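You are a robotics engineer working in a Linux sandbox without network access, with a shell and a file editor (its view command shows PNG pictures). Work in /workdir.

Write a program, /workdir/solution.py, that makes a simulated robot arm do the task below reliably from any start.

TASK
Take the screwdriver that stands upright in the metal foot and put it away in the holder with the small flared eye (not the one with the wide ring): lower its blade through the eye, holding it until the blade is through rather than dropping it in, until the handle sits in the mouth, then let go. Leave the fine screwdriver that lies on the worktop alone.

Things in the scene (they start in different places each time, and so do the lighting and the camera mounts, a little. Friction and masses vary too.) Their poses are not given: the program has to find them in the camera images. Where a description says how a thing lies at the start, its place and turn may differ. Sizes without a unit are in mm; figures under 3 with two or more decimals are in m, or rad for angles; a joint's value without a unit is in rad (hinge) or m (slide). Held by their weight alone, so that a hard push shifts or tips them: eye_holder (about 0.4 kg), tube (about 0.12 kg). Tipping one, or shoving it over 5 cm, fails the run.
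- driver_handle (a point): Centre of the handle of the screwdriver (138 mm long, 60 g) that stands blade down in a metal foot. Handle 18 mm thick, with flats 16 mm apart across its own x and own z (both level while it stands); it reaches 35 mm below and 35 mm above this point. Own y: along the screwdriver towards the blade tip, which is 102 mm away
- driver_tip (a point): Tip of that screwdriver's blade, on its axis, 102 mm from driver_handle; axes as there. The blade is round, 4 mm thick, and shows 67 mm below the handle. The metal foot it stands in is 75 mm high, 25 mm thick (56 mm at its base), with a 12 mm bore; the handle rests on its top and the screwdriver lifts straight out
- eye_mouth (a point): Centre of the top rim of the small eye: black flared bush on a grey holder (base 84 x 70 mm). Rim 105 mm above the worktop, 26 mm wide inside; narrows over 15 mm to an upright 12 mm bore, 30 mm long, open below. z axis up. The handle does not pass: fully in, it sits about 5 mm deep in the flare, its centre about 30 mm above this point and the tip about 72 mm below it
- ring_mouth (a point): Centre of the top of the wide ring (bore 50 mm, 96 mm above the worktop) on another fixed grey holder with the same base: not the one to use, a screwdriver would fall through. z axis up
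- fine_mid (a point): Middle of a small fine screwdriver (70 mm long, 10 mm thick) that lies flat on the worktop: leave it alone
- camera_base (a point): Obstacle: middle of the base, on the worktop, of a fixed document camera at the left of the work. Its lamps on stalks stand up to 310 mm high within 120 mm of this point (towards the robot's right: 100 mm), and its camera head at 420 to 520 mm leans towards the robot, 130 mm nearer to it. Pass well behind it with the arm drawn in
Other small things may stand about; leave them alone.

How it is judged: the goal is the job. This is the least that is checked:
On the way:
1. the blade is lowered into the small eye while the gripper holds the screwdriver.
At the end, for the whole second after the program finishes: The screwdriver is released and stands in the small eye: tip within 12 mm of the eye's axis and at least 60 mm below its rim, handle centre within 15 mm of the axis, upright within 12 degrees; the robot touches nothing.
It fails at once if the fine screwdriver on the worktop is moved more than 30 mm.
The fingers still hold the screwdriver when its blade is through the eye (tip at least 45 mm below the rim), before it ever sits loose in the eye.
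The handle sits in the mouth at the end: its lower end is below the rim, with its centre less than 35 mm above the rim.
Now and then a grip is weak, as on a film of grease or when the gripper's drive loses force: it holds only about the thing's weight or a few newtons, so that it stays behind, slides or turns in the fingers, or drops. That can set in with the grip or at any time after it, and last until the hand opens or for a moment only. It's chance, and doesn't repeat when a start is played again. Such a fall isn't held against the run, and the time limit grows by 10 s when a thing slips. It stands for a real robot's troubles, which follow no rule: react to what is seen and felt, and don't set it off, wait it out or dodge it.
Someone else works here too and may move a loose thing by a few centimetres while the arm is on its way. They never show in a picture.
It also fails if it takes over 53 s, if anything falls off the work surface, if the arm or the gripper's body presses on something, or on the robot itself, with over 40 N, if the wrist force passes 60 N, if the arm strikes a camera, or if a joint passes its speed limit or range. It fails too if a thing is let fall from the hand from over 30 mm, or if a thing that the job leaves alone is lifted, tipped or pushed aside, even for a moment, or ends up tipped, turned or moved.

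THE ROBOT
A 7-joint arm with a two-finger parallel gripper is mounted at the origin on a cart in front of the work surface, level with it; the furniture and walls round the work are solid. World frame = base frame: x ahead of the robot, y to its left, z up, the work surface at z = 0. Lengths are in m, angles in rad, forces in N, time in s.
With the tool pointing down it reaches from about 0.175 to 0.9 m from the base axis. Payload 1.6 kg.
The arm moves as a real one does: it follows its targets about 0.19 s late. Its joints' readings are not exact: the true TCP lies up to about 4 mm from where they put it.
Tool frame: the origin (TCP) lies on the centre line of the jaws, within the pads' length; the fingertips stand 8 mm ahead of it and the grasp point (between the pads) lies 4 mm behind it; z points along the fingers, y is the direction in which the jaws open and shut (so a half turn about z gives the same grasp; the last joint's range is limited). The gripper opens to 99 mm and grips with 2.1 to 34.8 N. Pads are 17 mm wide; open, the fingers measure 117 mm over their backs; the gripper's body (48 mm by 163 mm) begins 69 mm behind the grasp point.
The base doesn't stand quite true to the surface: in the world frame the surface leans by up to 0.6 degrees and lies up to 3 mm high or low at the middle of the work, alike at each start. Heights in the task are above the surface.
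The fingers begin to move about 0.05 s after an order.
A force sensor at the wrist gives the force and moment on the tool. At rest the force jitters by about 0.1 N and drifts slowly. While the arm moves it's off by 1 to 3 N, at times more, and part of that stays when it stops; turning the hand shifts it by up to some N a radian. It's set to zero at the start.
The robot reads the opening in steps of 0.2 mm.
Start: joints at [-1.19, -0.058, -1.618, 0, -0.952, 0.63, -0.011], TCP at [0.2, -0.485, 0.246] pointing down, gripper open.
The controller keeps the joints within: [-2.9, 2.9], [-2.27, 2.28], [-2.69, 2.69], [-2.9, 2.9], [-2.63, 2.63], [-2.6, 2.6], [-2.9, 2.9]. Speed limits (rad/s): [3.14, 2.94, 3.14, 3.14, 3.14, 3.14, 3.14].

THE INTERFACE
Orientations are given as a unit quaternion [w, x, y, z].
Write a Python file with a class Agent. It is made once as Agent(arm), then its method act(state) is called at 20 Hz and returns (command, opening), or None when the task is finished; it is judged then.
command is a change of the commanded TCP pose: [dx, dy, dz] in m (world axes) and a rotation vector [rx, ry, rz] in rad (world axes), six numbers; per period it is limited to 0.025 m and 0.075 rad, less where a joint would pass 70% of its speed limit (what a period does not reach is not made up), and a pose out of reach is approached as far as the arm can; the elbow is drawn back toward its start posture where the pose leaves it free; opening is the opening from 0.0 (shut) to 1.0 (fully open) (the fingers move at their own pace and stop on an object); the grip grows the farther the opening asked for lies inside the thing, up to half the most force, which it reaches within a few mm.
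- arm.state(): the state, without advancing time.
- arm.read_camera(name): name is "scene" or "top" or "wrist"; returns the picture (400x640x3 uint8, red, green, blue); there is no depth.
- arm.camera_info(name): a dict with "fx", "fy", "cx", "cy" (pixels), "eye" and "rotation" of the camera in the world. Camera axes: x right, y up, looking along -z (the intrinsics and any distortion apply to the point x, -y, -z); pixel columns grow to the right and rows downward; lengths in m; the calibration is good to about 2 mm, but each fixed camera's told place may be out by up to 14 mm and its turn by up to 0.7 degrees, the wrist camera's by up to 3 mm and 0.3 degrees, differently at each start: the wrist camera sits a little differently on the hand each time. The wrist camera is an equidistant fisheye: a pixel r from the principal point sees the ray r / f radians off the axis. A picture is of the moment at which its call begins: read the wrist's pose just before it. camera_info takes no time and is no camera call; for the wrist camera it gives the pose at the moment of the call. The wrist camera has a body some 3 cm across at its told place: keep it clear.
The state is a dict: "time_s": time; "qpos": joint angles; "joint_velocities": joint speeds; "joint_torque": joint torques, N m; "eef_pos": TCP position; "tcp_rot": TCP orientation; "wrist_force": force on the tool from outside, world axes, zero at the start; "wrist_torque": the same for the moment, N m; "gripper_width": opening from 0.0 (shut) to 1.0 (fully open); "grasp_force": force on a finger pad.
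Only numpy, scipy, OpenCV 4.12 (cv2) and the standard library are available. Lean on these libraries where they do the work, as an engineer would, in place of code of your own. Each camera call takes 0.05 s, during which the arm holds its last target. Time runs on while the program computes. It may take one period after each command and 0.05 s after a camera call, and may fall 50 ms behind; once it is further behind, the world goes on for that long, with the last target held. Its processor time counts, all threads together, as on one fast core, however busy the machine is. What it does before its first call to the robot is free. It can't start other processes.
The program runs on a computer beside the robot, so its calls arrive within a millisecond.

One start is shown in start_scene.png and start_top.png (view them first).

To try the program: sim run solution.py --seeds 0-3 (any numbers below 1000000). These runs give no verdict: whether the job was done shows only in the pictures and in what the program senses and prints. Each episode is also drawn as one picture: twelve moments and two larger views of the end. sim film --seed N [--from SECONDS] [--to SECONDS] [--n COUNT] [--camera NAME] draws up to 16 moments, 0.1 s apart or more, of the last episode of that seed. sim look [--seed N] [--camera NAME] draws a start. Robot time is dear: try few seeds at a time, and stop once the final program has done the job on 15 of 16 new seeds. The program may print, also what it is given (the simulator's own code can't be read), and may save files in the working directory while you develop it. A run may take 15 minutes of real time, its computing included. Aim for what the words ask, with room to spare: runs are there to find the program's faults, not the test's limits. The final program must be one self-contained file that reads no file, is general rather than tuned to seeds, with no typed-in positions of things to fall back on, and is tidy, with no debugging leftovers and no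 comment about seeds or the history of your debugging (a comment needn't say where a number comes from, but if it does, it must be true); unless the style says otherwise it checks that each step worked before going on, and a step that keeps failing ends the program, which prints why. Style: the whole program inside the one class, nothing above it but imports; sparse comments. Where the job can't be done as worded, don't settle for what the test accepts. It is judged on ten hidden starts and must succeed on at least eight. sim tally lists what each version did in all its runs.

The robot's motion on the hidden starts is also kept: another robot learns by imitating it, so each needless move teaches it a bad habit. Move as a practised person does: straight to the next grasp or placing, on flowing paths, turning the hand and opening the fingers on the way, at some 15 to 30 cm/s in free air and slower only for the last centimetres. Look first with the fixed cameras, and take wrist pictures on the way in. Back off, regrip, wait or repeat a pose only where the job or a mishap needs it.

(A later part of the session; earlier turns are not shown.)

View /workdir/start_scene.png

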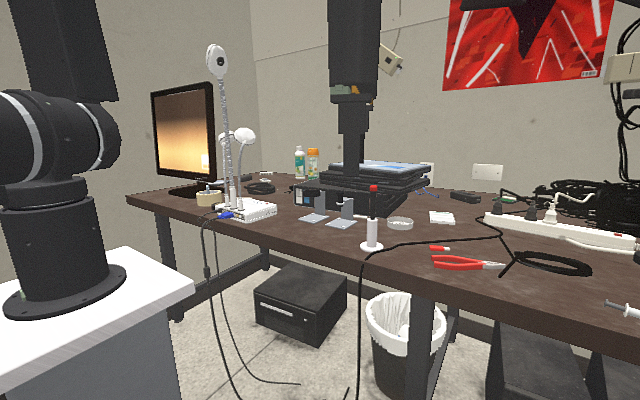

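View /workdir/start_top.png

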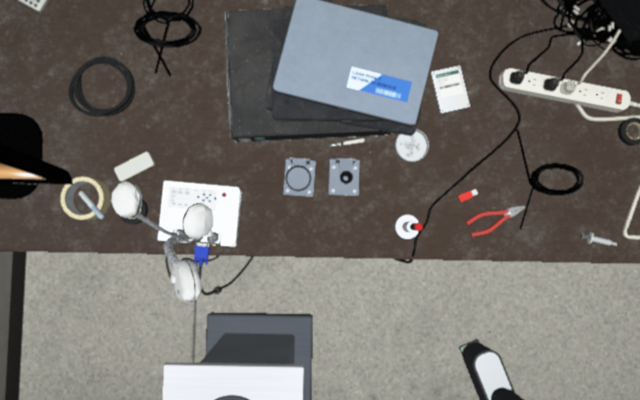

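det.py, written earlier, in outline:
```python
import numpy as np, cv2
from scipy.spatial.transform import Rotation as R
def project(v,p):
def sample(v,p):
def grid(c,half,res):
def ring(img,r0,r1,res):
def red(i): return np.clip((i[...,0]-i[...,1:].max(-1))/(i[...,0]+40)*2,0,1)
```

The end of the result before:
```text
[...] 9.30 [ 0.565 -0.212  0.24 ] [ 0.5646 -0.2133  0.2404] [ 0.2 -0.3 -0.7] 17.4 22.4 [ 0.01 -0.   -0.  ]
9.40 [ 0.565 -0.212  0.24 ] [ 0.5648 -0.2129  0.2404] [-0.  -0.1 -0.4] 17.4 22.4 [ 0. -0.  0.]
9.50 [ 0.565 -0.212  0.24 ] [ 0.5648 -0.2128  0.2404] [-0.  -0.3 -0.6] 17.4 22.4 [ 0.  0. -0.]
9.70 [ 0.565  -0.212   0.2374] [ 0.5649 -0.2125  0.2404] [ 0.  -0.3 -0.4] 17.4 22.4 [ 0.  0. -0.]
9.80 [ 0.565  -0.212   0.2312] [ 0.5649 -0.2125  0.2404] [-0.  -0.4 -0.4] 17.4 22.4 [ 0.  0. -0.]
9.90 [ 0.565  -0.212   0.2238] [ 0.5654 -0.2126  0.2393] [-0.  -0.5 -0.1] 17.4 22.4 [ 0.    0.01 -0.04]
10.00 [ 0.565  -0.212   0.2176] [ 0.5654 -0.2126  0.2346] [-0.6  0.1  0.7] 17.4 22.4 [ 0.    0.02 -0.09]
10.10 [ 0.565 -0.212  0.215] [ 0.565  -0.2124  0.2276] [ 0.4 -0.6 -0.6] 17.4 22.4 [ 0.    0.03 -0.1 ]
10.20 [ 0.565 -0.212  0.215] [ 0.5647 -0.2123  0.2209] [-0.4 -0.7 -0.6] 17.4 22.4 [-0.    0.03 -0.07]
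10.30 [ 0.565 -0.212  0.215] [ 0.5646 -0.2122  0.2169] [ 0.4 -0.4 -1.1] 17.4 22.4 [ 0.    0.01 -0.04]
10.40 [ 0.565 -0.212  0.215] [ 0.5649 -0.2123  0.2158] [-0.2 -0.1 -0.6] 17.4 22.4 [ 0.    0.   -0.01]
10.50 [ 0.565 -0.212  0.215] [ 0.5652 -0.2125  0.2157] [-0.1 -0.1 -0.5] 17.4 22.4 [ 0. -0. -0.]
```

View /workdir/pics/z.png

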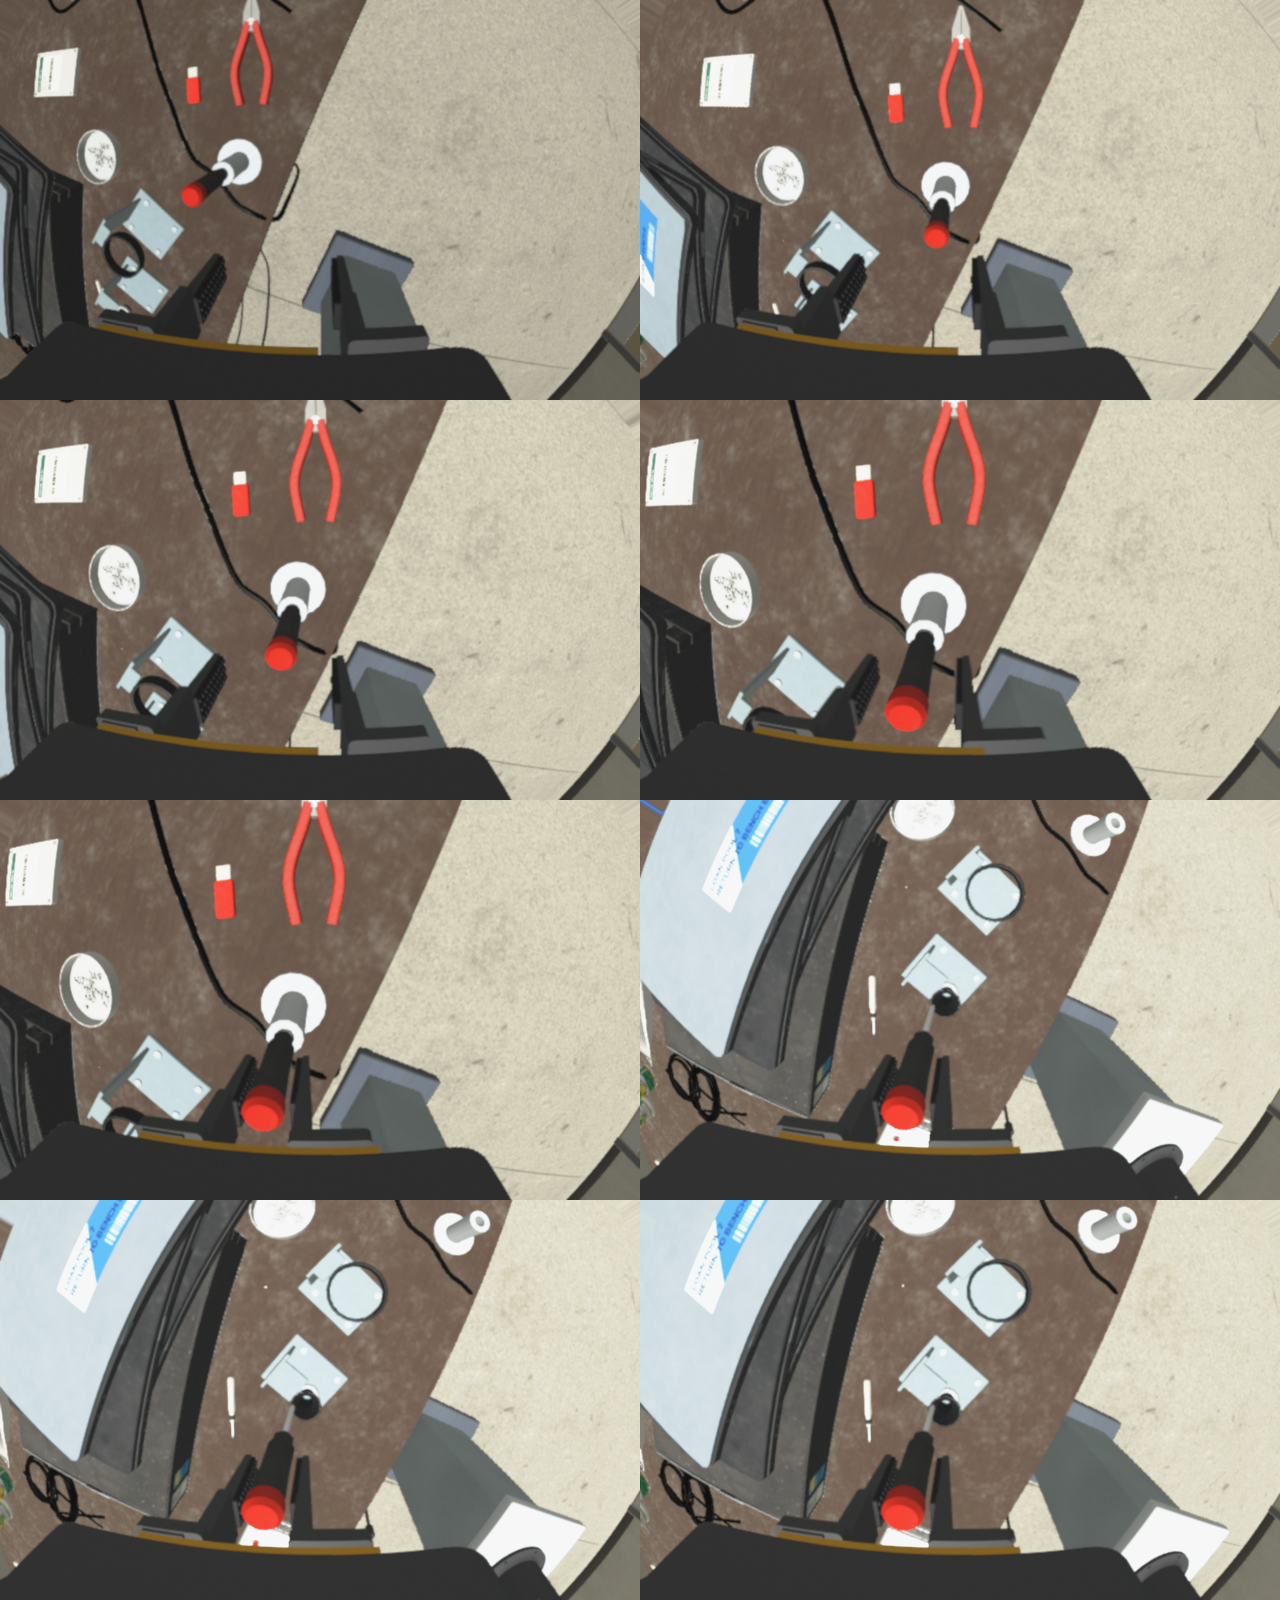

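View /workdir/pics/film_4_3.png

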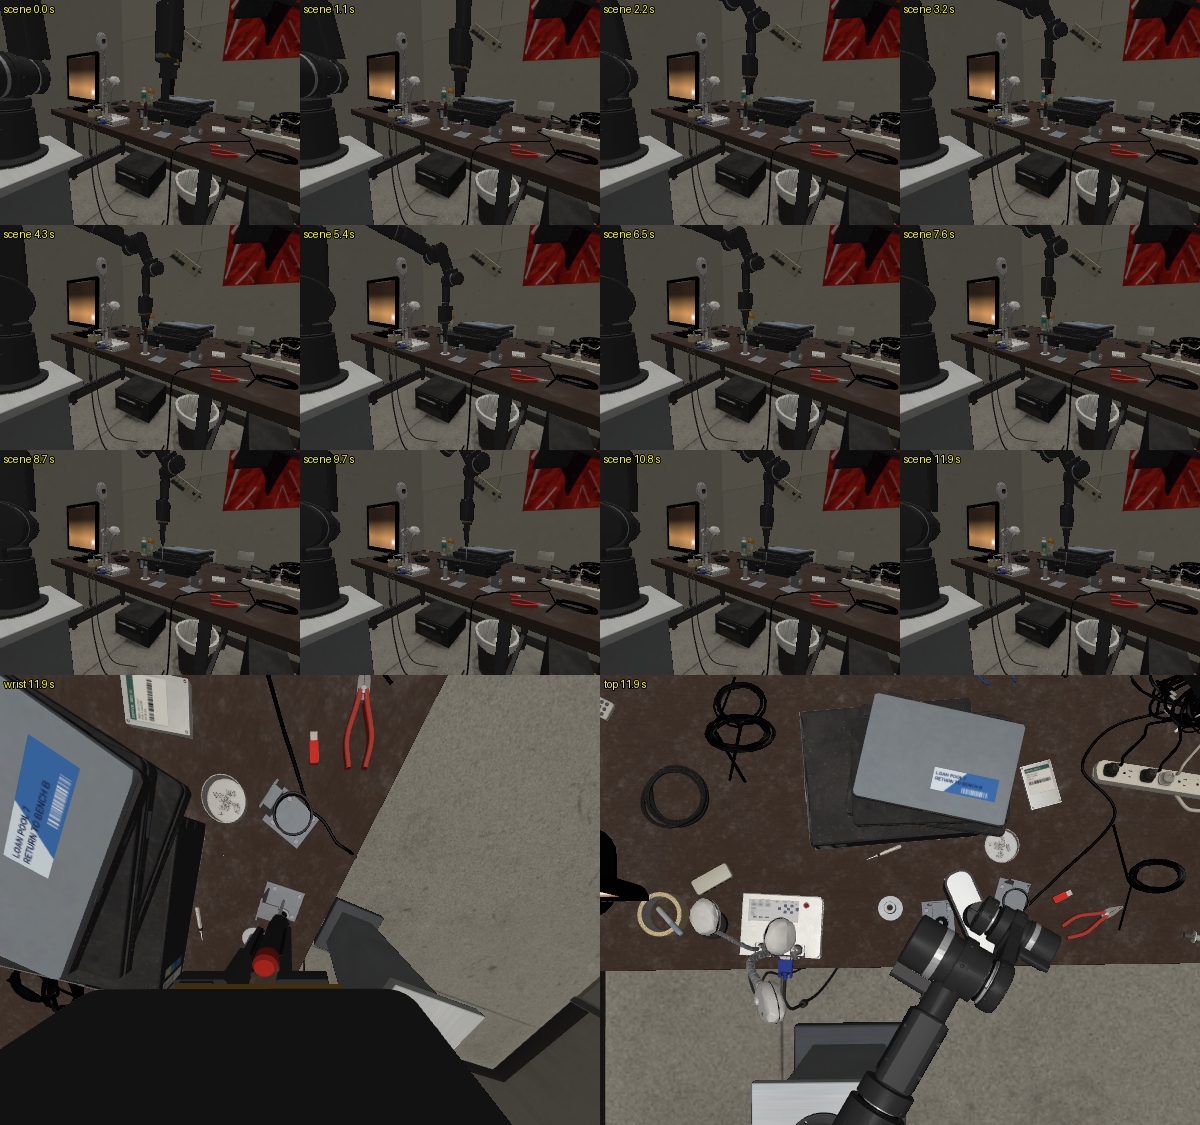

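```bash
cd /workdir; python3 -c "
import cv2,numpy as np,pickle,glob
np.set_printoptions(precision=4,suppress=True,linewidth=200)
rows=[]
for f in sorted(glob.glob('d/r*')):
  l,fr=pickle.load(open(f,'rb'))
  w=[v for v in fr if v['fish']]
  print([round(s['gripper_width']*99,1) for s,p in l[50::4]])
  g=lambda a:(255*(a/255.)**.55).astype(np.uint8)
  rows.append(cv2.hconcat([g(cv2.resize(w[i]['img'][160:340,220:340,::-1],None,fx=4,fy=4,interpolation=cv2.INTER_CUBIC)) for i in (36,50,70,-1)]))
cv2.imwrite('pics/z.png',cv2.vconcat(rows))
"
```

View /workdir/pics/z.png

```text
[53.5, 18.8, 18.8, 18.8, 18.8, 18.8, 18.8, 18.8, 18.8, 18.8, 18.8, 18.8, 18.8, 18.8, 18.8, 18.8, 18.8, 18.8, 18.8]
[53.5, 22.3, 22.3, 22.4, 22.4, 22.4, 22.4, 22.4, 22.4, 22.4, 22.4, 22.4, 22.4, 22.4, 22.4, 22.4, 22.4, 22.4, 22.4]
```

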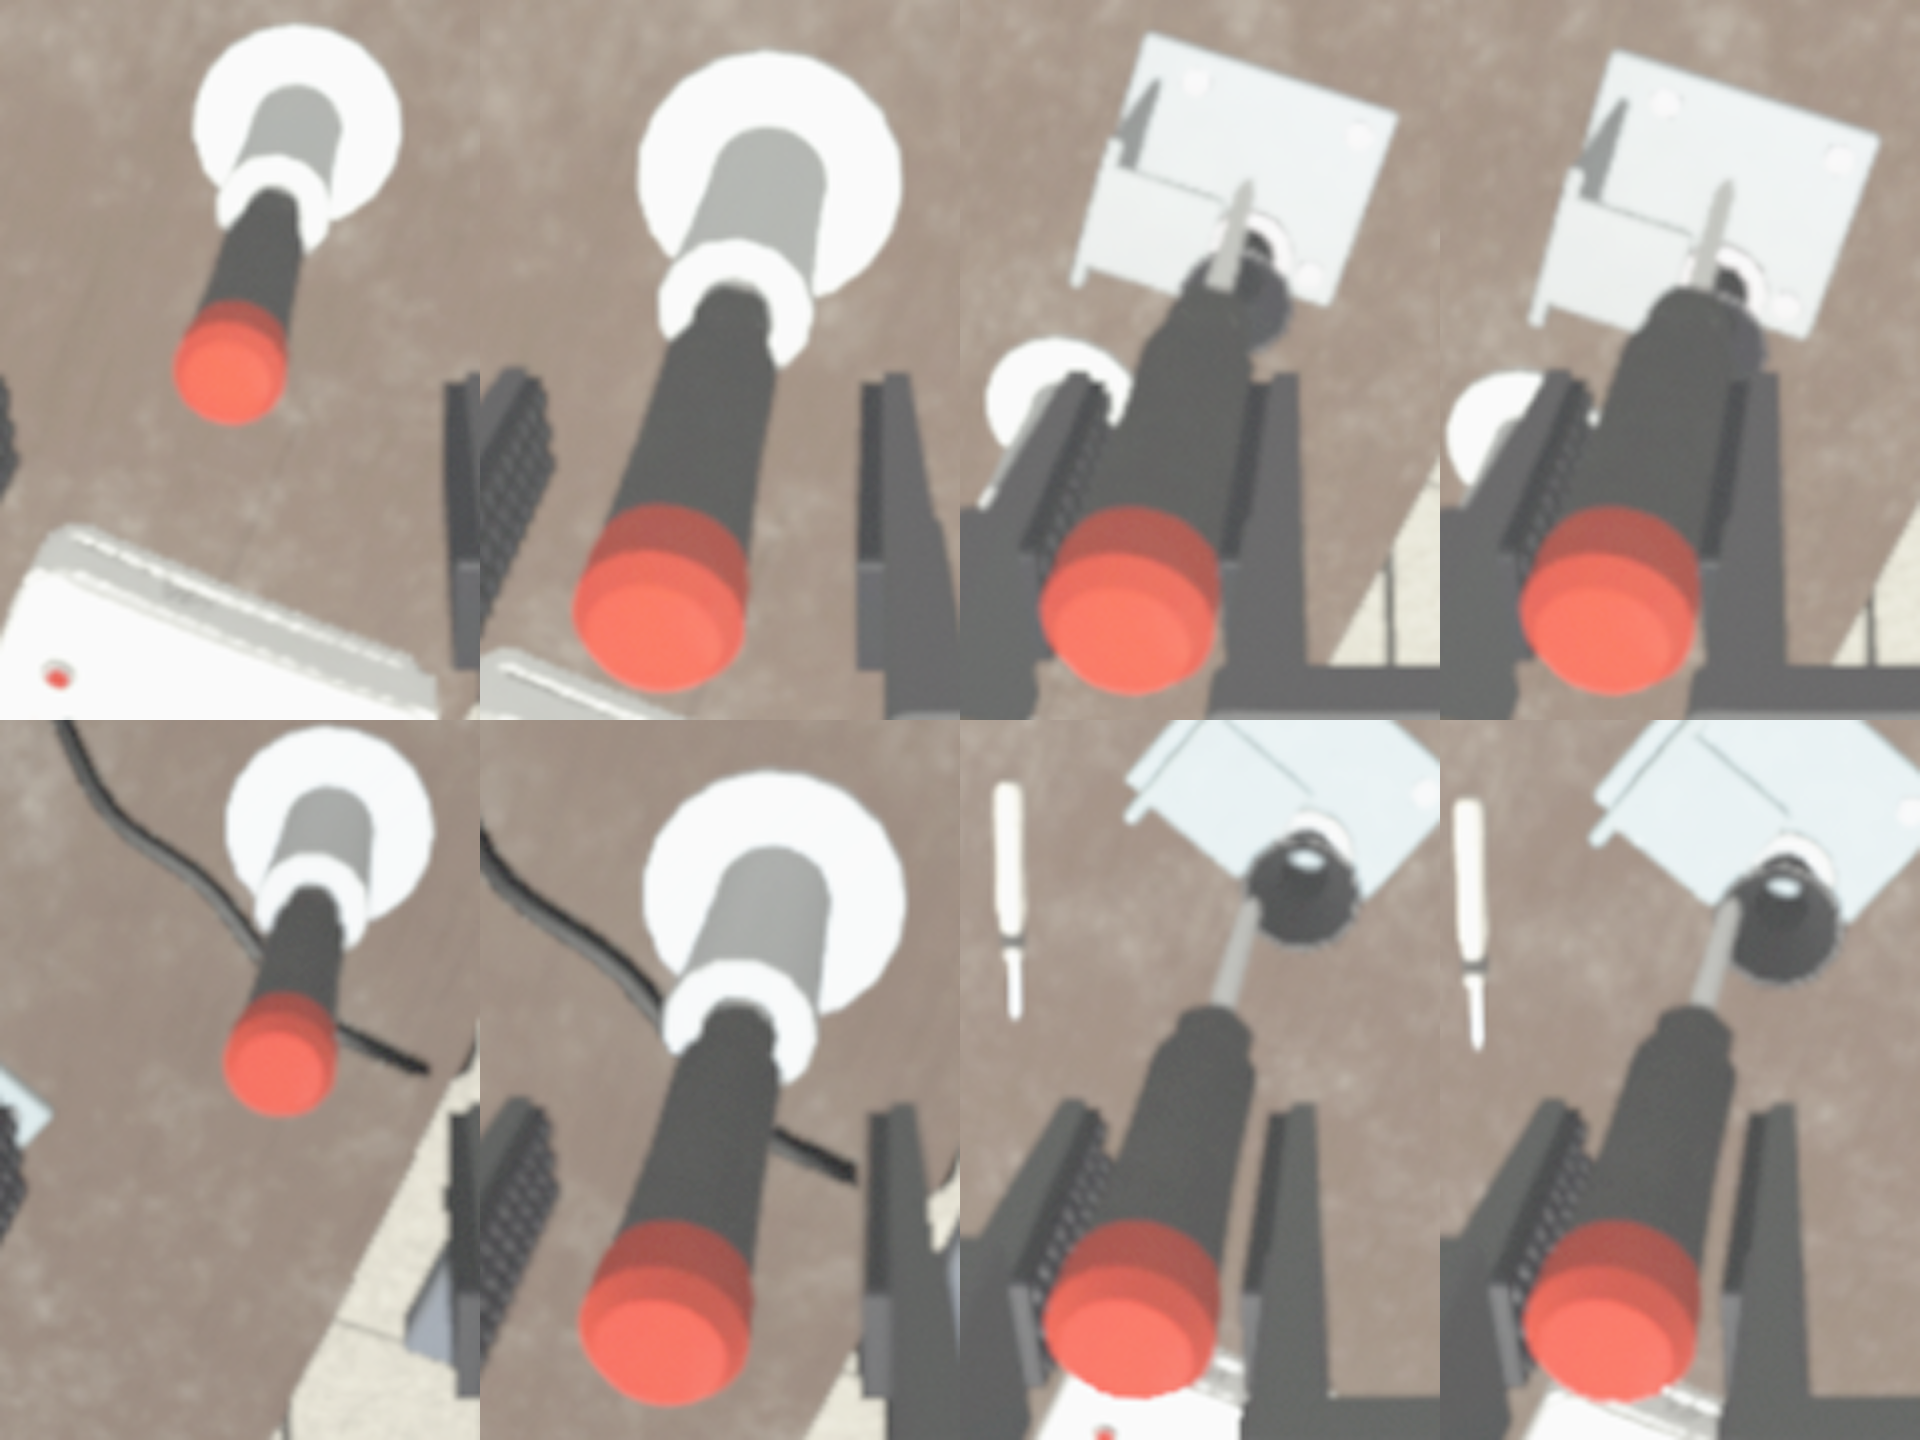

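```bash
cd /workdir; cat > t1.py <<'E'
from det import *
import pickle,glob
np.set_printoptions(precision=1,suppress=True,linewidth=200)
def rays(v,uv):
    x=(uv[...,0]-v['cx'])/v['fx'];y=(uv[...,1]-v['cy'])/v['fy'];r=np.hypot(x,y)+1e-9;k=np.sin(r)/r
    return np.stack([x*k,-y*k,-np.cos(r)],-1)@v['R'].T
ims=[]
for f in sorted(glob.glob('d/r*')):
    l,fr=pickle.load(open(f,'rb')); w=[v for v in fr if v['fish']]
    p=w[50]['st']['eef_pos']*[1,1,0]+[0,0,.14]
    A=np.zeros((3,3));b=np.zeros(3)
    for i,v in enumerate(w[:72]):
        im=v['img'].astype(np.float32); m=((im[...,0]>1.7*im[...,1:].max(-1))&(im[...,0]>70)).astype(np.uint8)
        n,lab,stt,c=cv2.connectedComponentsWithStats(m)
        u=project(v,p if i<56 else v['st']['eef_pos']+[0,0,.03]);k=1+np.linalg.norm(c[1:]-u,axis=1).argmin()
        yy,xx=np.nonzero(lab==k);r=rays(v,np.c_[xx,yy]);d=r.mean(0);d/=np.linalg.norm(d)
        s=np.cross(d,[0,0,1]);s/=np.linalg.norm(s);t=np.cross(s,d);D=(.14-v['eye'][2])/d[2]
        if i>56: D=(v['st']['eef_pos'][2]+.029-v['eye'][2])/d[2]
        if 20<i<52: P=np.eye(3)-np.outer(d,d);A+=P;b+=P@v['eye']
        if i%3==0 and (i<52 or i>62): print(i,len(xx),(v['eye']+d*D)*1e3,'%.2f %.2f tilt %.0f'%(4e3*D*(r@s).std(),4e3*D*(r@t).std(),np.degrees(np.arccos(-d[2]))))
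    print(np.linalg.solve(A,b)*1e3)
    for i in (70,-1):
        v=w[i];ims.append(sample(v,grid(v['st']['eef_pos']*[1,1,0]+[0,0,.105],.06,.00025))[...,::-1])
    print(w[-1]['img'][200:215:3,300:312:3].reshape(-1,3).tolist(),w[-1]['img'][300,262],w[-1]['img'][292,265],w[-1]['img'][260,275])
cv2.imwrite('pics/z.png',cv2.vconcat([cv2.hconcat(ims[:2]),cv2.hconcat(ims[2:])]))
E
python3 t1.py
```

View /workdir/pics/z.png

```text
0 99 [ 552.7 -134.4  140. ] 19.61 20.93 tilt 66
3 103 [ 552.6 -134.6  140. ] 19.53 21.38 tilt 66
6 117 [ 551.3 -135.7  140. ] 20.13 21.01 tilt 64
9 141 [ 548.7 -137.   140. ] 19.99 21.30 tilt 62
12 184 [ 545.4 -139.   140. ] 19.66 21.97 tilt 58
15 248 [ 541.9 -140.7  140. ] 19.96 21.87 tilt 53
18 340 [ 538.7 -142.5  140. ] 19.74 22.28 tilt 46
21 283 [ 538.8 -145.2  140. ] 12.72 22.35 tilt 38
24 530 [ 533.6 -145.3  140. ] 19.97 21.66 tilt 30
27 565 [ 532.5 -145.7  140. ] 19.63 21.72 tilt 27
30 575 [ 532.4 -145.8  140. ] 19.79 21.80 tilt 26
33 590 [ 532.4 -145.7  140. ] 19.82 21.77 tilt 26
36 739 [ 532.  -145.6  140. ] 19.83 21.85 tilt 27
39 935 [ 531.7 -145.5  140. ] 20.01 21.85 tilt 28
42 1050 [ 531.6 -145.2  140. ] 20.01 21.94 tilt 29
45 1410 [ 531.4 -144.2  140. ] 20.20 22.28 tilt 34
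48 1677 [ 531.2 -143.3  140. ] 20.42 22.37 tilt 38
51 1708 [ 532.2 -142.6  140. ] 20.81 22.37 tilt 38
63 1617 [ 532.6 -143.2  197.2] 20.51 21.41 tilt 38
66 1613 [ 532.8 -143.2  245.4] 20.35 21.53 tilt 38
69 1712 [ 507.7 -289.4  269.6] 20.81 22.42 tilt 38
[ 532.9 -154.5  156. ]
[[228, 234, 234], [229, 234, 234], [229, 235, 235], [229, 235, 235], [229, 235, 234], [229, 234, 234], [229, 234, 235], [229, 235, 235], [229, 235, 235], [228, 234, 234], [228, 234, 234], [230, 236, 236], [229, 234, 234], [228, 234, 232], [228, 234, 233], [230, 235, 235], [230, 234, 233], [229, 234, 233], [229, 234, 233], [228, 234, 233]] [221  60  45] [133  45  38] [47 45 45]
0 238 [ 472.8 -463.3  140. ] 19.31 20.39 tilt 49
3 244 [ 472.9 -463.3  140. ] 19.57 20.28 tilt 48
6 265 [ 472.5 -462.9  140. ] 19.57 20.38 tilt 47
9 304 [ 471.6 -462.3  140. ] 19.49 20.67 tilt 43
12 365 [ 470.4 -461.7  140. ] 19.79 20.86 tilt 39
15 424 [ 469.  -460.9  140. ] 19.48 20.89 tilt 33
18 500 [ 467.4 -460.2  140. ] 19.67 21.16 tilt 28
21 549 [ 465.8 -459.6  140. ] 19.57 21.26 tilt 24
24 575 [ 464.5 -459.   140. ] 19.53 21.32 tilt 23
27 581 [ 463.6 -459.   140. ] 19.44 21.35 tilt 23
30 580 [ 463.6 -458.9  140. ] 19.55 21.30 tilt 23
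33 597 [ 463.5 -458.9  140. ] 19.41 21.57 tilt 24
36 738 [ 463.5 -458.7  140. ] 19.61 21.44 tilt 25
39 908 [ 463.6 -458.3  140. ] 19.54 21.53 tilt 27
42 1024 [ 463.6 -458.1  140. ] 19.75 21.56 tilt 29
45 1368 [ 463.5 -457.2  140. ] 19.79 21.83 tilt 34
48 1642 [ 463.4 -456.2  140. ] 20.07 22.04 tilt 38
51 1660 [ 464.8 -455.7  140. ] 20.40 21.95 tilt 38
63 1650 [ 464.9 -455.7  197.1] 20.30 21.99 tilt 38
66 1648 [ 465.  -455.8  245.3] 20.30 21.97 tilt 38
69 1589 [ 565.7 -210.6  269.4] 20.29 21.14 tilt 38
[ 464.3 -462.8  148.7]
[[48, 48, 48], [130, 143, 145], [154, 170, 173], [89, 95, 97], [35, 35, 35], [73, 80, 82], [140, 156, 160], [88, 96, 98], [31, 32, 32], [33, 35, 33], [34, 34, 36], [32, 33, 33], [34, 34, 35], [34, 34, 34], [33, 34, 34], [34, 35, 35], [36, 37, 37], [35, 35, 36], [35, 35, 36], [39, 39, 39]] [184  48  38] [126  40  34] [43 44 42]
[ WARN:0@2.701] global loadsave.cpp:1063 imwrite_ Unsupported depth image for selected encoder is fallbacked to CV_8U.
```

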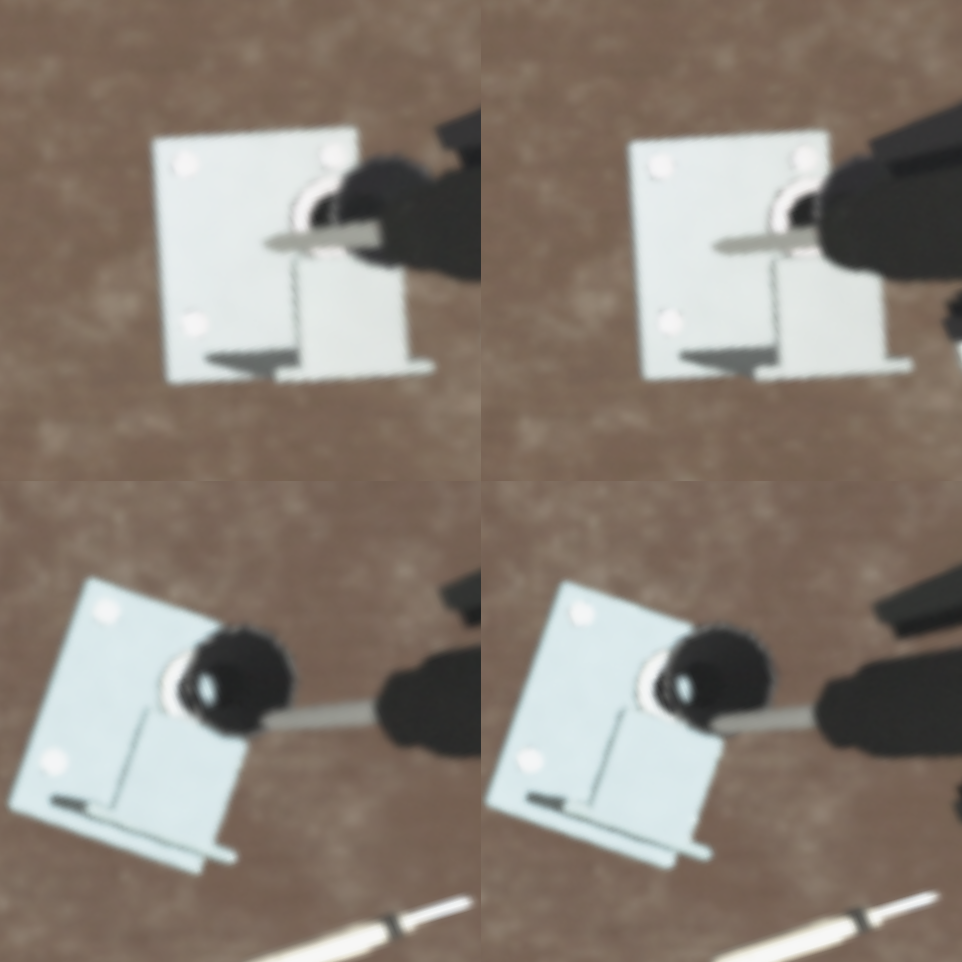

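```bash
cd /workdir; cat > t2.py <<'E'
from det import *
import pickle,glob
from scipy.optimize import least_squares
np.set_printoptions(precision=1,suppress=True,linewidth=200)
rows=[]
for f,c in zip(sorted(glob.glob('d/r*')),([.533,-.150],[.464,-.4625])):
    l,fr=pickle.load(open(f,'rb')); w=[v for v in fr if v['fish']]
    # foot base: edge points of the white disc in several views
    obs=[]
    for i in (12,15,18,21,24,30,39,49):
        v=w[i];a=np.linspace(0,6.283,60,endpoint=False);r=np.arange(.018,.04,.00025)
        P=np.stack([c[0]+np.cos(a)[:,None]*r,c[1]+np.sin(a)[:,None]*r,np.full((60,len(r)),.008)],-1)
        s=sample(v,P).min(-1);g=s[:,:-4]-s[:,4:];k=g.argmax(1)+2
        ok=(s[:,0]>220)&(s[:,-1]<130)&(g.max(1)>40)
        obs+= [(v['eye'],p) for p in P[np.arange(60),k][ok]]
    E=np.array([o[0] for o in obs]);P=np.array([o[1] for o in obs])
    fn=lambda x:np.linalg.norm((E+(P-E)*((x[2]-E[:,2])/(P-E)[:,2])[:,None])[:,:2]-x[:2],axis=1)-x[3]
    print(least_squares(fn,[*c,0,.028],loss='cauchy',f_scale=.0005).x*1e3)
    ims=[]
    for i in (3,12,18):
        v=w[i];d=v['eye'][:2]-c;d/=np.linalg.norm(d);s=np.array([d[1],-d[0],0])
        zz,ss=np.meshgrid(np.arange(.17,-.02,-.00025),np.arange(-.04,.04,.00025),indexing='ij')
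        im=sample(v,np.r_[c,0]+zz[...,None]*[0,0,1]+ss[...,None]*s).astype(np.uint8)
        for z in (0,.075,.145): im[int((.17-z)/.00025)]=(0,255,0)
        ims.append(im[...,::-1])
    rows+=ims
cv2.imwrite('pics/z.png',cv2.hconcat(rows))
E
python3 t2.py
```

View /workdir/pics/z.png

```text
[ 533.9 -151.7    7.5   27.8]
[ 465.1 -464.     6.5   27.8]
```

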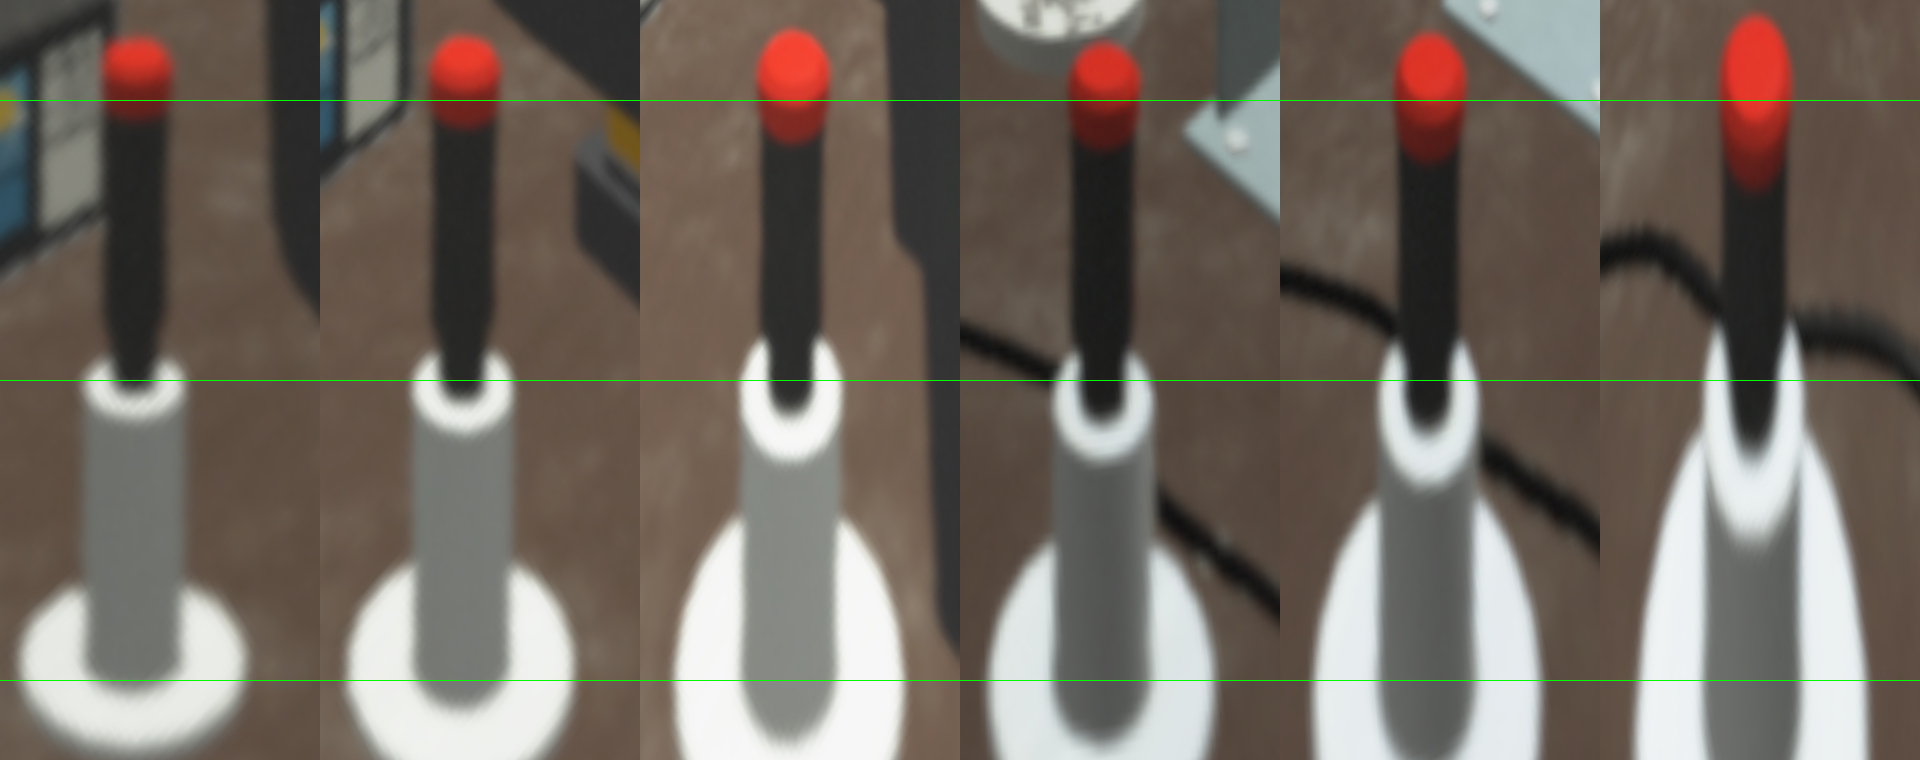

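```bash
cd /workdir; cat > solution.py <<'E'
import cv2
import numpy as np
from scipy.optimize import least_squares
from scipy.spatial.transform import Rotation


class Agent:
    CAP_Z = 0.148  # middle of the red cap while the screwdriver stands in its foot
    CAP_WIDTH = 0.0188
    CAP_TO_TIP = 0.140
    RIM_Z = 0.105
    RIM_RADIUS = 0.0137
    SEATED_TIP = 0.072  # depth of the tip under the rim when fully in
    GRIP_Z = 0.113
    OPEN = 0.5
    SPEED = 0.24
    ACCEL = 0.7
    UP = np.array([0.0, 0.0, 1.0])
    # Fingers down, camera and narrow side of the hand turned away from the document camera.
    DOWN = Rotation.from_matrix([[0, 1, 0], [1, 0, 0], [0, 0, -1]])

    class Failed(Exception):
        pass

    def __init__(self, arm):
        cv2.setNumThreads(1)
        self.arm = arm
        self.script = self.job()

    def act(self, state):
        self.sense(state)
        try:
            return next(self.script, None)
        except self.Failed as why:
            print("Stopped:", why)
            return None

    def sense(self, state):
        self.state = state
        self.now = state["time_s"]
        self.tcp = np.array(state["eef_pos"])
        self.rot = Rotation.from_quat(state["tcp_rot"], scalar_first=True)
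        self.width = state["gripper_width"] * 0.099
        self.force = np.array(state["wrist_force"])

    # Camera geometry

    def look(self, name):
        self.sense(self.arm.state())
        view = dict(self.arm.camera_info(name), fisheye=name == "wrist", tcp=self.tcp, rot=self.rot)
        view["axes"] = Rotation.from_quat(view["rotation"], scalar_first=True).as_matrix()
        view["image"] = self.arm.read_camera(name)
        self.sense(self.arm.state())
        return view

    @staticmethod
    def project(view, points):
        x, y, z = np.moveaxis((points - view["eye"]) @ view["axes"] * [1, -1, -1], -1, 0)
        r = np.hypot(x, y) + 1e-12
        k = np.arctan2(r, z) / r if view["fisheye"] else 1 / z
        return np.stack([view["cx"] + view["fx"] * x * k, view["cy"] + view["fy"] * y * k], -1)

    @staticmethod
    def wrist_rays(view, u, v):
        x, y = (u - view["cx"]) / view["fx"], (v - view["cy"]) / view["fy"]
        r = np.hypot(x, y)
        k = np.sinc(r / np.pi)
        return np.stack([x * k, -y * k, -np.cos(r)], -1) @ view["axes"].T

    def sample(self, view, points, image=None):
        pixels = self.project(view, points).astype(np.float32)
        image = view["image"] if image is None else image
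        return cv2.remap(image, pixels, None, cv2.INTER_LINEAR).astype(np.float32)

    @staticmethod
    def grid(centre, half, step):
        ticks = np.arange(-round(half / step), round(half / step) + 1) * step
        x, y = np.meshgrid(ticks + centre[0], ticks + centre[1], indexing="ij")
        return np.stack([x, y, 0 * x], -1)

    def ring_mean(self, image, inner, outer, step, seen=None):
        r = np.linalg.norm(self.grid([0, 0], outer, step), axis=-1)
        kernel = ((r >= inner) & (r <= outer)).astype(np.float32)
        kernel /= kernel.sum()
        if seen is None:
            return cv2.filter2D(image.astype(np.float32), -1, kernel)
        share = cv2.filter2D(seen.astype(np.float32), -1, kernel)
        total = cv2.filter2D((image * seen).astype(np.float32), -1, kernel)
        return total / np.maximum(share, 0.3)

    @staticmethod
    def peak(points, score, least):
        best = np.unravel_index(score.argmax(), score.shape)
        return points[best] if score[best] > least else None

    @staticmethod
    def redness(image):
        r, g, b = np.moveaxis(image.astype(np.float32), -1, 0)
        return (r - np.maximum(g, b)) / (r + 40)

    # Finding things

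    def spot_driver(self, view, centre, half, step=0.003):
        """A red cap straight above a white disc."""
        points = self.grid(centre, half, step)
        white = self.sample(view, points + 0.005 * self.UP).min(-1) / 255
        red = np.clip(2 * self.redness(self.sample(view, points + self.CAP_Z * self.UP)), 0, 1)
        disc = self.ring_mean(white, 0.016, 0.026, step) - self.ring_mean(white, 0.032, 0.04, step)
        score = self.ring_mean(red, 0, 0.007, step) * disc
        return self.peak(points + self.CAP_Z * self.UP, score, 0.18)

    def spot_eye(self, view, centre, half, step=0.003, free=None):
        """A small black annulus straight above a grey plate."""
        points = self.grid(centre, half, step)
        floor = self.sample(view, points + 0.004 * self.UP)
        grey = (floor[..., 2] > 0.92 * floor[..., 0]) & (floor.min(-1) > 64)
        level = points + (self.RIM_Z - 0.003) * self.UP
        light = self.sample(view, level).max(-1)
        seen = None if free is None else self.sample(view, level, free) > 0.5
        lit = self.ring_mean(light, 0.018, 0.024, step, seen)
        dark = 1 - self.ring_mean(light, 0.007, 0.012, step, seen) / (lit + 1)
        if free is not None:
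            dark *= self.ring_mean(seen, 0.007, 0.012, step) > 0.3
            seen = self.sample(view, points, free) > 0.5
        plate = self.ring_mean(grey, 0.018, 0.036, step, seen) - self.ring_mean(grey, 0.058, 0.07, step)
        score = np.clip(dark, 0, 1) * np.clip(plate, 0, 1)
        return self.peak(points + self.RIM_Z * self.UP, score, 0.25)

    def fit_rim(self, view, guess, free):
        """Circle through the outline of the rim, leaving out the side where its stem shows."""
        away = guess - view["eye"]
        angles = np.arctan2(away[1], away[0]) + np.radians(np.arange(-130, 131, 5))
        spokes = np.stack([np.cos(angles), np.sin(angles), 0 * angles], -1)
        radii = np.arange(0.008, 0.021, 0.00025)
        centre = guess.copy()
        for _ in range(2):
            points = centre + spokes[:, None] * radii[:, None]
            light = self.sample(view, points).max(-1)
            rise = light[:, 6:] - light[:, :-6]
            rise = cv2.GaussianBlur(rise * (light[:, :-6] < 0.75 * light[:, 6:]), (7, 1), 0)
            edges = points[np.arange(len(angles)), rise.argmax(1) + 3]
            good = (rise.max(1) > 15) & (self.sample(view, edges[None], free)[0] > 0.5)
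            if good.sum() < 18:
                return None
            fit = least_squares(
                lambda c: np.linalg.norm(edges[good, :2] - c, axis=1) - self.RIM_RADIUS,
                centre[:2], loss="cauchy", f_scale=0.0004, x_scale=0.001, max_nfev=12)
            centre[:2] = fit.x
        return centre if (abs(fit.fun) < 0.0008).sum() >= 18 else None

    def find_caps(self, view):
        """Round red blobs: direction, range from the apparent width, and roundness."""
        image = cv2.split(view["image"])
        excess = cv2.subtract(image[0], cv2.max(image[1], image[2]))
        mask = ((excess > 42) & (excess > image[0] * 0.36)).astype(np.uint8)
        count, labels, stats, _ = cv2.connectedComponentsWithStats(mask)
        caps = []
        for i in range(1, count):
            left, top, w, h, area = stats[i]
            if not 60 < area < 6000:
                continue
            v, u = np.nonzero(labels[top:top + h, left:left + w] == i)
            rays = self.wrist_rays(view, u + left, v + top)
            narrow, wide = 4 * np.sqrt(np.linalg.eigvalsh(np.cov(rays.T))[1:])
            ray = rays.mean(0) / np.linalg.norm(rays.mean(0))
            caps.append((ray, self.CAP_WIDTH / narrow, narrow / wide))
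        return caps

    def track_cap(self, view, height):
        """Refine self.cap, the cap of the standing screwdriver, from a wrist picture."""
        for ray, distance, roundness in self.find_caps(view):
            seen = view["eye"] + ray * distance
            level = view["eye"] + ray * (height - view["eye"][2]) / ray[2]
            if (roundness < 0.83 or abs(seen[2] - height) > 0.004 + 0.06 * distance
                    or np.linalg.norm(level - self.cap) > 0.09):
                continue
            if np.linalg.norm(np.cross(self.cap - view["eye"], ray)) > 0.003 + 0.015 * distance:
                self.sightings = []
            self.sightings.append((seen, ray, distance))
            weight = np.diag([1, 1, 1 / 0.003 ** 2])
            moment = weight @ np.r_[level[:2], height]
            for point, d, far in self.sightings[-12:]:
                along = np.outer(d, d)
                w = (np.eye(3) - along) / (0.03 * far ** 2) ** 2 + along / (0.35 * far ** 2) ** 2
                weight, moment = weight + w, moment + w @ point
            self.cap, self.cap_time = np.linalg.solve(weight, moment), self.now
            return

    def free_pixels(self, view):
        """Mask of the wrist picture that neither the hand nor the screwdriver covers."""
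        free = np.ones(view["image"].shape[:2], np.uint8)
        box = np.stack(np.meshgrid([-1, 1], [-1, 1], [-1, 1]), -1).reshape(-1, 3)
        cap, axis = self.held_cap, self.held_axis
        parts = [
            box * [0.013, self.width / 2 + 0.013, 0.04] + [0, 0, -0.029],
            box * [0.028, 0.085, 0.008] + [0, 0, -0.07],
            np.r_[cap + box * [0.01, 0.01, 0.006], cap + 0.072 * axis + box * [0.008, 0.009, 0.001]],
            np.r_[cap + box * 0.0025, cap + self.CAP_TO_TIP * axis + box * 0.0025],
        ]
        for part in parts:
            pixels = self.project(view, view["tcp"] + view["rot"].apply(part))
            cv2.fillConvexPoly(free, cv2.convexHull(np.int32(pixels.round())), 0)
        return free

    def track_eye(self, view):
        free = self.free_pixels(view)
        rough = self.spot_eye(view, self.eye, 0.09, 0.002, free)
        if rough is None:
            return
        fine = self.fit_rim(view, rough, free)
        if fine is not None:
            near = np.linalg.norm(fine - self.eye) < 0.002
            self.eye, self.eye_time = (self.eye + fine) / 2 if near else fine, self.now
        elif np.linalg.norm(rough - self.eye) > 0.008:
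            self.eye = rough

    def held_ray(self, view):
        """Direction of the held cap from the camera, and the camera's place, in the tool frame."""
        back = view["rot"].inv()
        camera = back.apply(view["eye"] - view["tcp"])
        rays = [back.apply(ray) for ray, distance, _ in self.find_caps(view) if distance < 0.26]
        if not rays:
            return None, camera
        return max(rays, key=lambda ray: ray @ (self.held_cap - camera)), camera

    def track_held(self, view):
        """Follow the cap as it slides along the screwdriver's axis; False once it is gone."""
        ray, camera = self.held_ray(view)
        if ray is None or self.width < 0.01:
            return False
        (_, slide), *_ = np.linalg.lstsq(np.c_[ray, -self.held_axis], self.held_cap - camera)
        self.held_cap = self.held_cap + slide * self.held_axis
        return True

    def tip_offset(self):
        return self.aim.apply(self.held_cap + self.CAP_TO_TIP * self.held_axis)

    # Motion

    def step(self, goal, turn=None, climb=SPEED, speed=SPEED, look=True):
        """One period towards the goal with limited acceleration; returns a wrist picture."""
        dt = 0.1 if look else 0.05
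        gap = goal - self.target

        def pace(distance, limit):
            brake = 0.8 * self.ACCEL
            return min(limit, np.sqrt((brake * dt / 2) ** 2 + 2 * brake * distance) - brake * dt / 2,
                       distance / dt)

        flat = np.linalg.norm(gap[:2])
        wish = np.r_[gap[:2] / (flat + 1e-9) * pace(flat, speed), np.sign(gap[2]) * pace(abs(gap[2]), climb)]
        wish *= min(1, speed / (np.linalg.norm(wish) + 1e-9))
        change = wish - self.velocity
        self.velocity = self.velocity + change * min(1, self.ACCEL * dt / (np.linalg.norm(change) + 1e-9))
        self.target = self.target + self.velocity * dt
        left = np.zeros(3) if turn is None else (turn * self.aim.inv()).as_rotvec()
        angle = np.linalg.norm(left)
        self.spin = min(0.07 / dt, self.spin + 2 * dt, np.sqrt(2 * angle), angle / dt)
        twist = left / (angle + 1e-9) * self.spin * dt
        self.aim = Rotation.from_rotvec(twist) * self.aim
        yield np.r_[self.velocity * dt, twist], self.opening
        return self.look("wrist") if look else None

    def flat_gap(self, goal):
        return np.linalg.norm((goal - self.target)[:2])

    # The job

    def job(self):
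        self.target, self.aim = self.tcp.copy(), self.rot
        self.velocity, self.spin = np.zeros(3), 0.0
        self.opening = self.OPEN
        top = self.look("top")
        middle = top["eye"] - top["axes"][:, 2] * top["eye"][2] / top["axes"][2, 2]
        self.cap = self.spot_driver(top, middle, 0.39)
        self.eye = self.spot_eye(top, middle, 0.39)
        if self.cap is None or self.eye is None:
            raise self.Failed("the screwdriver or the small eye is not in the overhead picture")
        self.eye_time = -np.inf
        yield from self.pick(self.CAP_Z)
        yield from self.carry()
        yield from self.insert()
        yield from self.release()

    def pick(self, height):
        self.sightings, self.cap_time = [], -np.inf
        self.opening = self.OPEN
        end = self.now + 8
        while True:
            goal = self.cap + (self.GRIP_Z - self.CAP_Z) * self.UP
            goal[2] += height - self.cap[2]
            gap = self.flat_gap(goal)
            way = goal.copy()
            if gap > 0.006 or self.now - self.cap_time > 0.8:
                way[2] += min(0.055 + 0.3 * gap, 0.11)
            if np.linalg.norm(self.tcp - goal) < 0.004:
                break
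            if self.now > end:
                raise self.Failed("could not bring the fingers round the handle")
            low = self.target[2] - goal[2] < 0.02
            view = yield from self.step(way, self.DOWN, climb=0.08 if low else 0.16)
            self.track_cap(view, height)
        self.opening = 0.0
        for _ in range(8):
            view = yield from self.step(goal)
            if self.state["grasp_force"] > 1 and self.width < 0.026:
                break
        view = yield from self.step(goal)
        self.held_axis = self.UP.copy()
        self.held_cap = view["rot"].inv().apply(self.cap - view["tcp"])
        ray, camera = self.held_ray(view)
        if ray is None or not 0.012 < self.width < 0.026:
            raise self.Failed("missed the handle")
        self.held_cap = camera + ray * (self.held_cap - camera)[2] / ray[2]

    def carry(self):
        start = self.target.copy()
        end = self.now + 8
        while True:
            offset = self.tip_offset()
            goal = self.eye - offset + 0.028 * self.UP
            way = goal if self.target[2] + offset[2] > 0.09 else np.r_[start[:2], goal[2]]
            if self.flat_gap(goal) < 0.008 and self.now - self.eye_time < 0.25:
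                return
            if self.now > end:
                raise self.Failed("could not see the eye")
            view = yield from self.step(way)
            if not self.track_held(view):
                raise self.Failed("lost the screwdriver")
            self.track_eye(view)

    def insert(self):
        end = self.now + 8
        forces = []
        while True:
            offset = self.tip_offset()
            depth = self.RIM_Z - self.target[2] - offset[2]
            if depth > self.SEATED_TIP - 0.008:
                break
            if self.now > end:
                raise self.Failed("could not lower the blade")
            goal = self.eye - offset - (self.SEATED_TIP - 0.005) * self.UP
            view = yield from self.step(goal, climb=0.07 if depth < 0.01 else 0.1)
            forces.append(self.force[2])
            if not self.track_held(view):
                raise self.Failed("lost the screwdriver")
            if self.tcp[2] + offset[2] > self.RIM_Z - 0.005:
                self.track_eye(view)
            if self.force[2] - np.median(forces) > 6:
                raise self.Failed("blocked")
        goal = goal - 0.018 * self.UP
        while self.force[2] - np.median(forces) < 2.5 and self.target[2] > goal[2] + 1e-4:
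            yield from self.step(goal, climb=0.02, look=False)
        self.velocity[:] = 0
        back = self.tcp[2] - self.target[2]
        self.target[2] += back
        yield np.r_[0, 0, back, 0, 0, 0], self.opening

    def release(self):
        self.opening = self.OPEN
        goal = self.target.copy()
        for _ in range(2):
            yield from self.step(goal)
        goal[2] += 0.075
        while np.linalg.norm(self.tcp - goal) > 0.005:
            yield from self.step(goal)
E
cat > wrap.txt <<'E'

import pickle,time,os
Base=Agent
class Agent(Base):
    def __init__(s,arm):
        super().__init__(arm); s.L=[]; s.F=[]
    def look(s,n):
        v=super().look(n); s.F.append(dict(v,t=s.now-.05)); return v
    def act(s,st):
        try: r=super().act(st)
        except Exception:
            import traceback; print(traceback.format_exc()); r=None
        g=s.script; names=[]
        while g is not None and g.gi_frame is not None: names.append(g.gi_frame.f_code.co_name); g=g.gi_yieldfrom
        d={k:np.copy(getattr(s,k,np.zeros(3))) for k in 'now tcp target force width cap eye held_cap held_axis eye_time cap_time'.split()}
        d['ph']=names[1] if len(names)>1 else '-'; d['gf']=st['grasp_force']; d['st']=st
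        s.L.append(d)
        if r is None:
            ph=[(l['ph'],round(float(l['now']),1)) for i,l in enumerate(s.L) if i==0 or l['ph']!=s.L[i-1]['ph']]
            n='d/e%d.pkl'%(time.time_ns()//10**6%10**8); print(n,*['%s@%s'%p for p in ph])
            pickle.dump((s.L,s.F),open(n,'wb'))
        return r
E
cat > show.py <<'E'
import pickle,sys,numpy as np
np.set_printoptions(precision=1,suppress=True,linewidth=220)
L,F=pickle.load(open(sys.argv[1],'rb'))
a,b=(float(x) for x in (sys.argv[2:4] or (0,99)))
for l in L:
  if a<=l['now']<=b: print('%.2f %-7s'%(l['now'],l['ph']),l['tcp']*1e3,l['force'],'w%.1f g%.0f'%(l['width']*1e3,l['gf']),'cap',l['cap']*1e3,'eye',l['eye']*1e3,'*' if np.all(l['now']-l['eye_time']<.01) else ' ','held',l['held_cap']*1e3,l['held_axis']*100)
E
cat > dev.sh <<'E'
cat solution.py wrap.txt $2 > dev.py; sim run dev.py --seeds $1 | grep -v -e printed: -e drawn
E
rm d/p*; sh dev.sh 2-4
```

```text
seed 2: ran (8.0 s)
  peaks (forces smoothed over 0.04 s; joint_speed as a share of its limit): {'wrist_N': 13.47, 'joint_speed': 0.34}; upsets: ['eye_holder was moved 19 mm at 5.0 s']
    d/e18055574.pkl pick@0.1 carry@2.5 insert@4.3 release@5.8 -@6.7
seed 3: ran (8.47 s, 0.12 s of it while the program computed)
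  peaks (forces smoothed over 0.04 s; joint_speed as a share of its limit): {'wrist_N': 5.25, 'joint_speed': 0.35}; upsets: ['eye_holder was moved 25 mm at 1.1 s']
    d/e18042333.pkl pick@0.1 carry@3.4 insert@4.6 release@6.2 -@7.1
seed 4: ran (9.06 s, 0.06 s of it while the program computed)
  peaks (forces smoothed over 0.04 s; joint_speed as a share of its limit): {'wrist_N': 4.35, 'joint_speed': 0.34}
    d/e18045940.pkl pick@0.1 carry@2.9 insert@5.1 release@6.9 -@7.8
3 run
```

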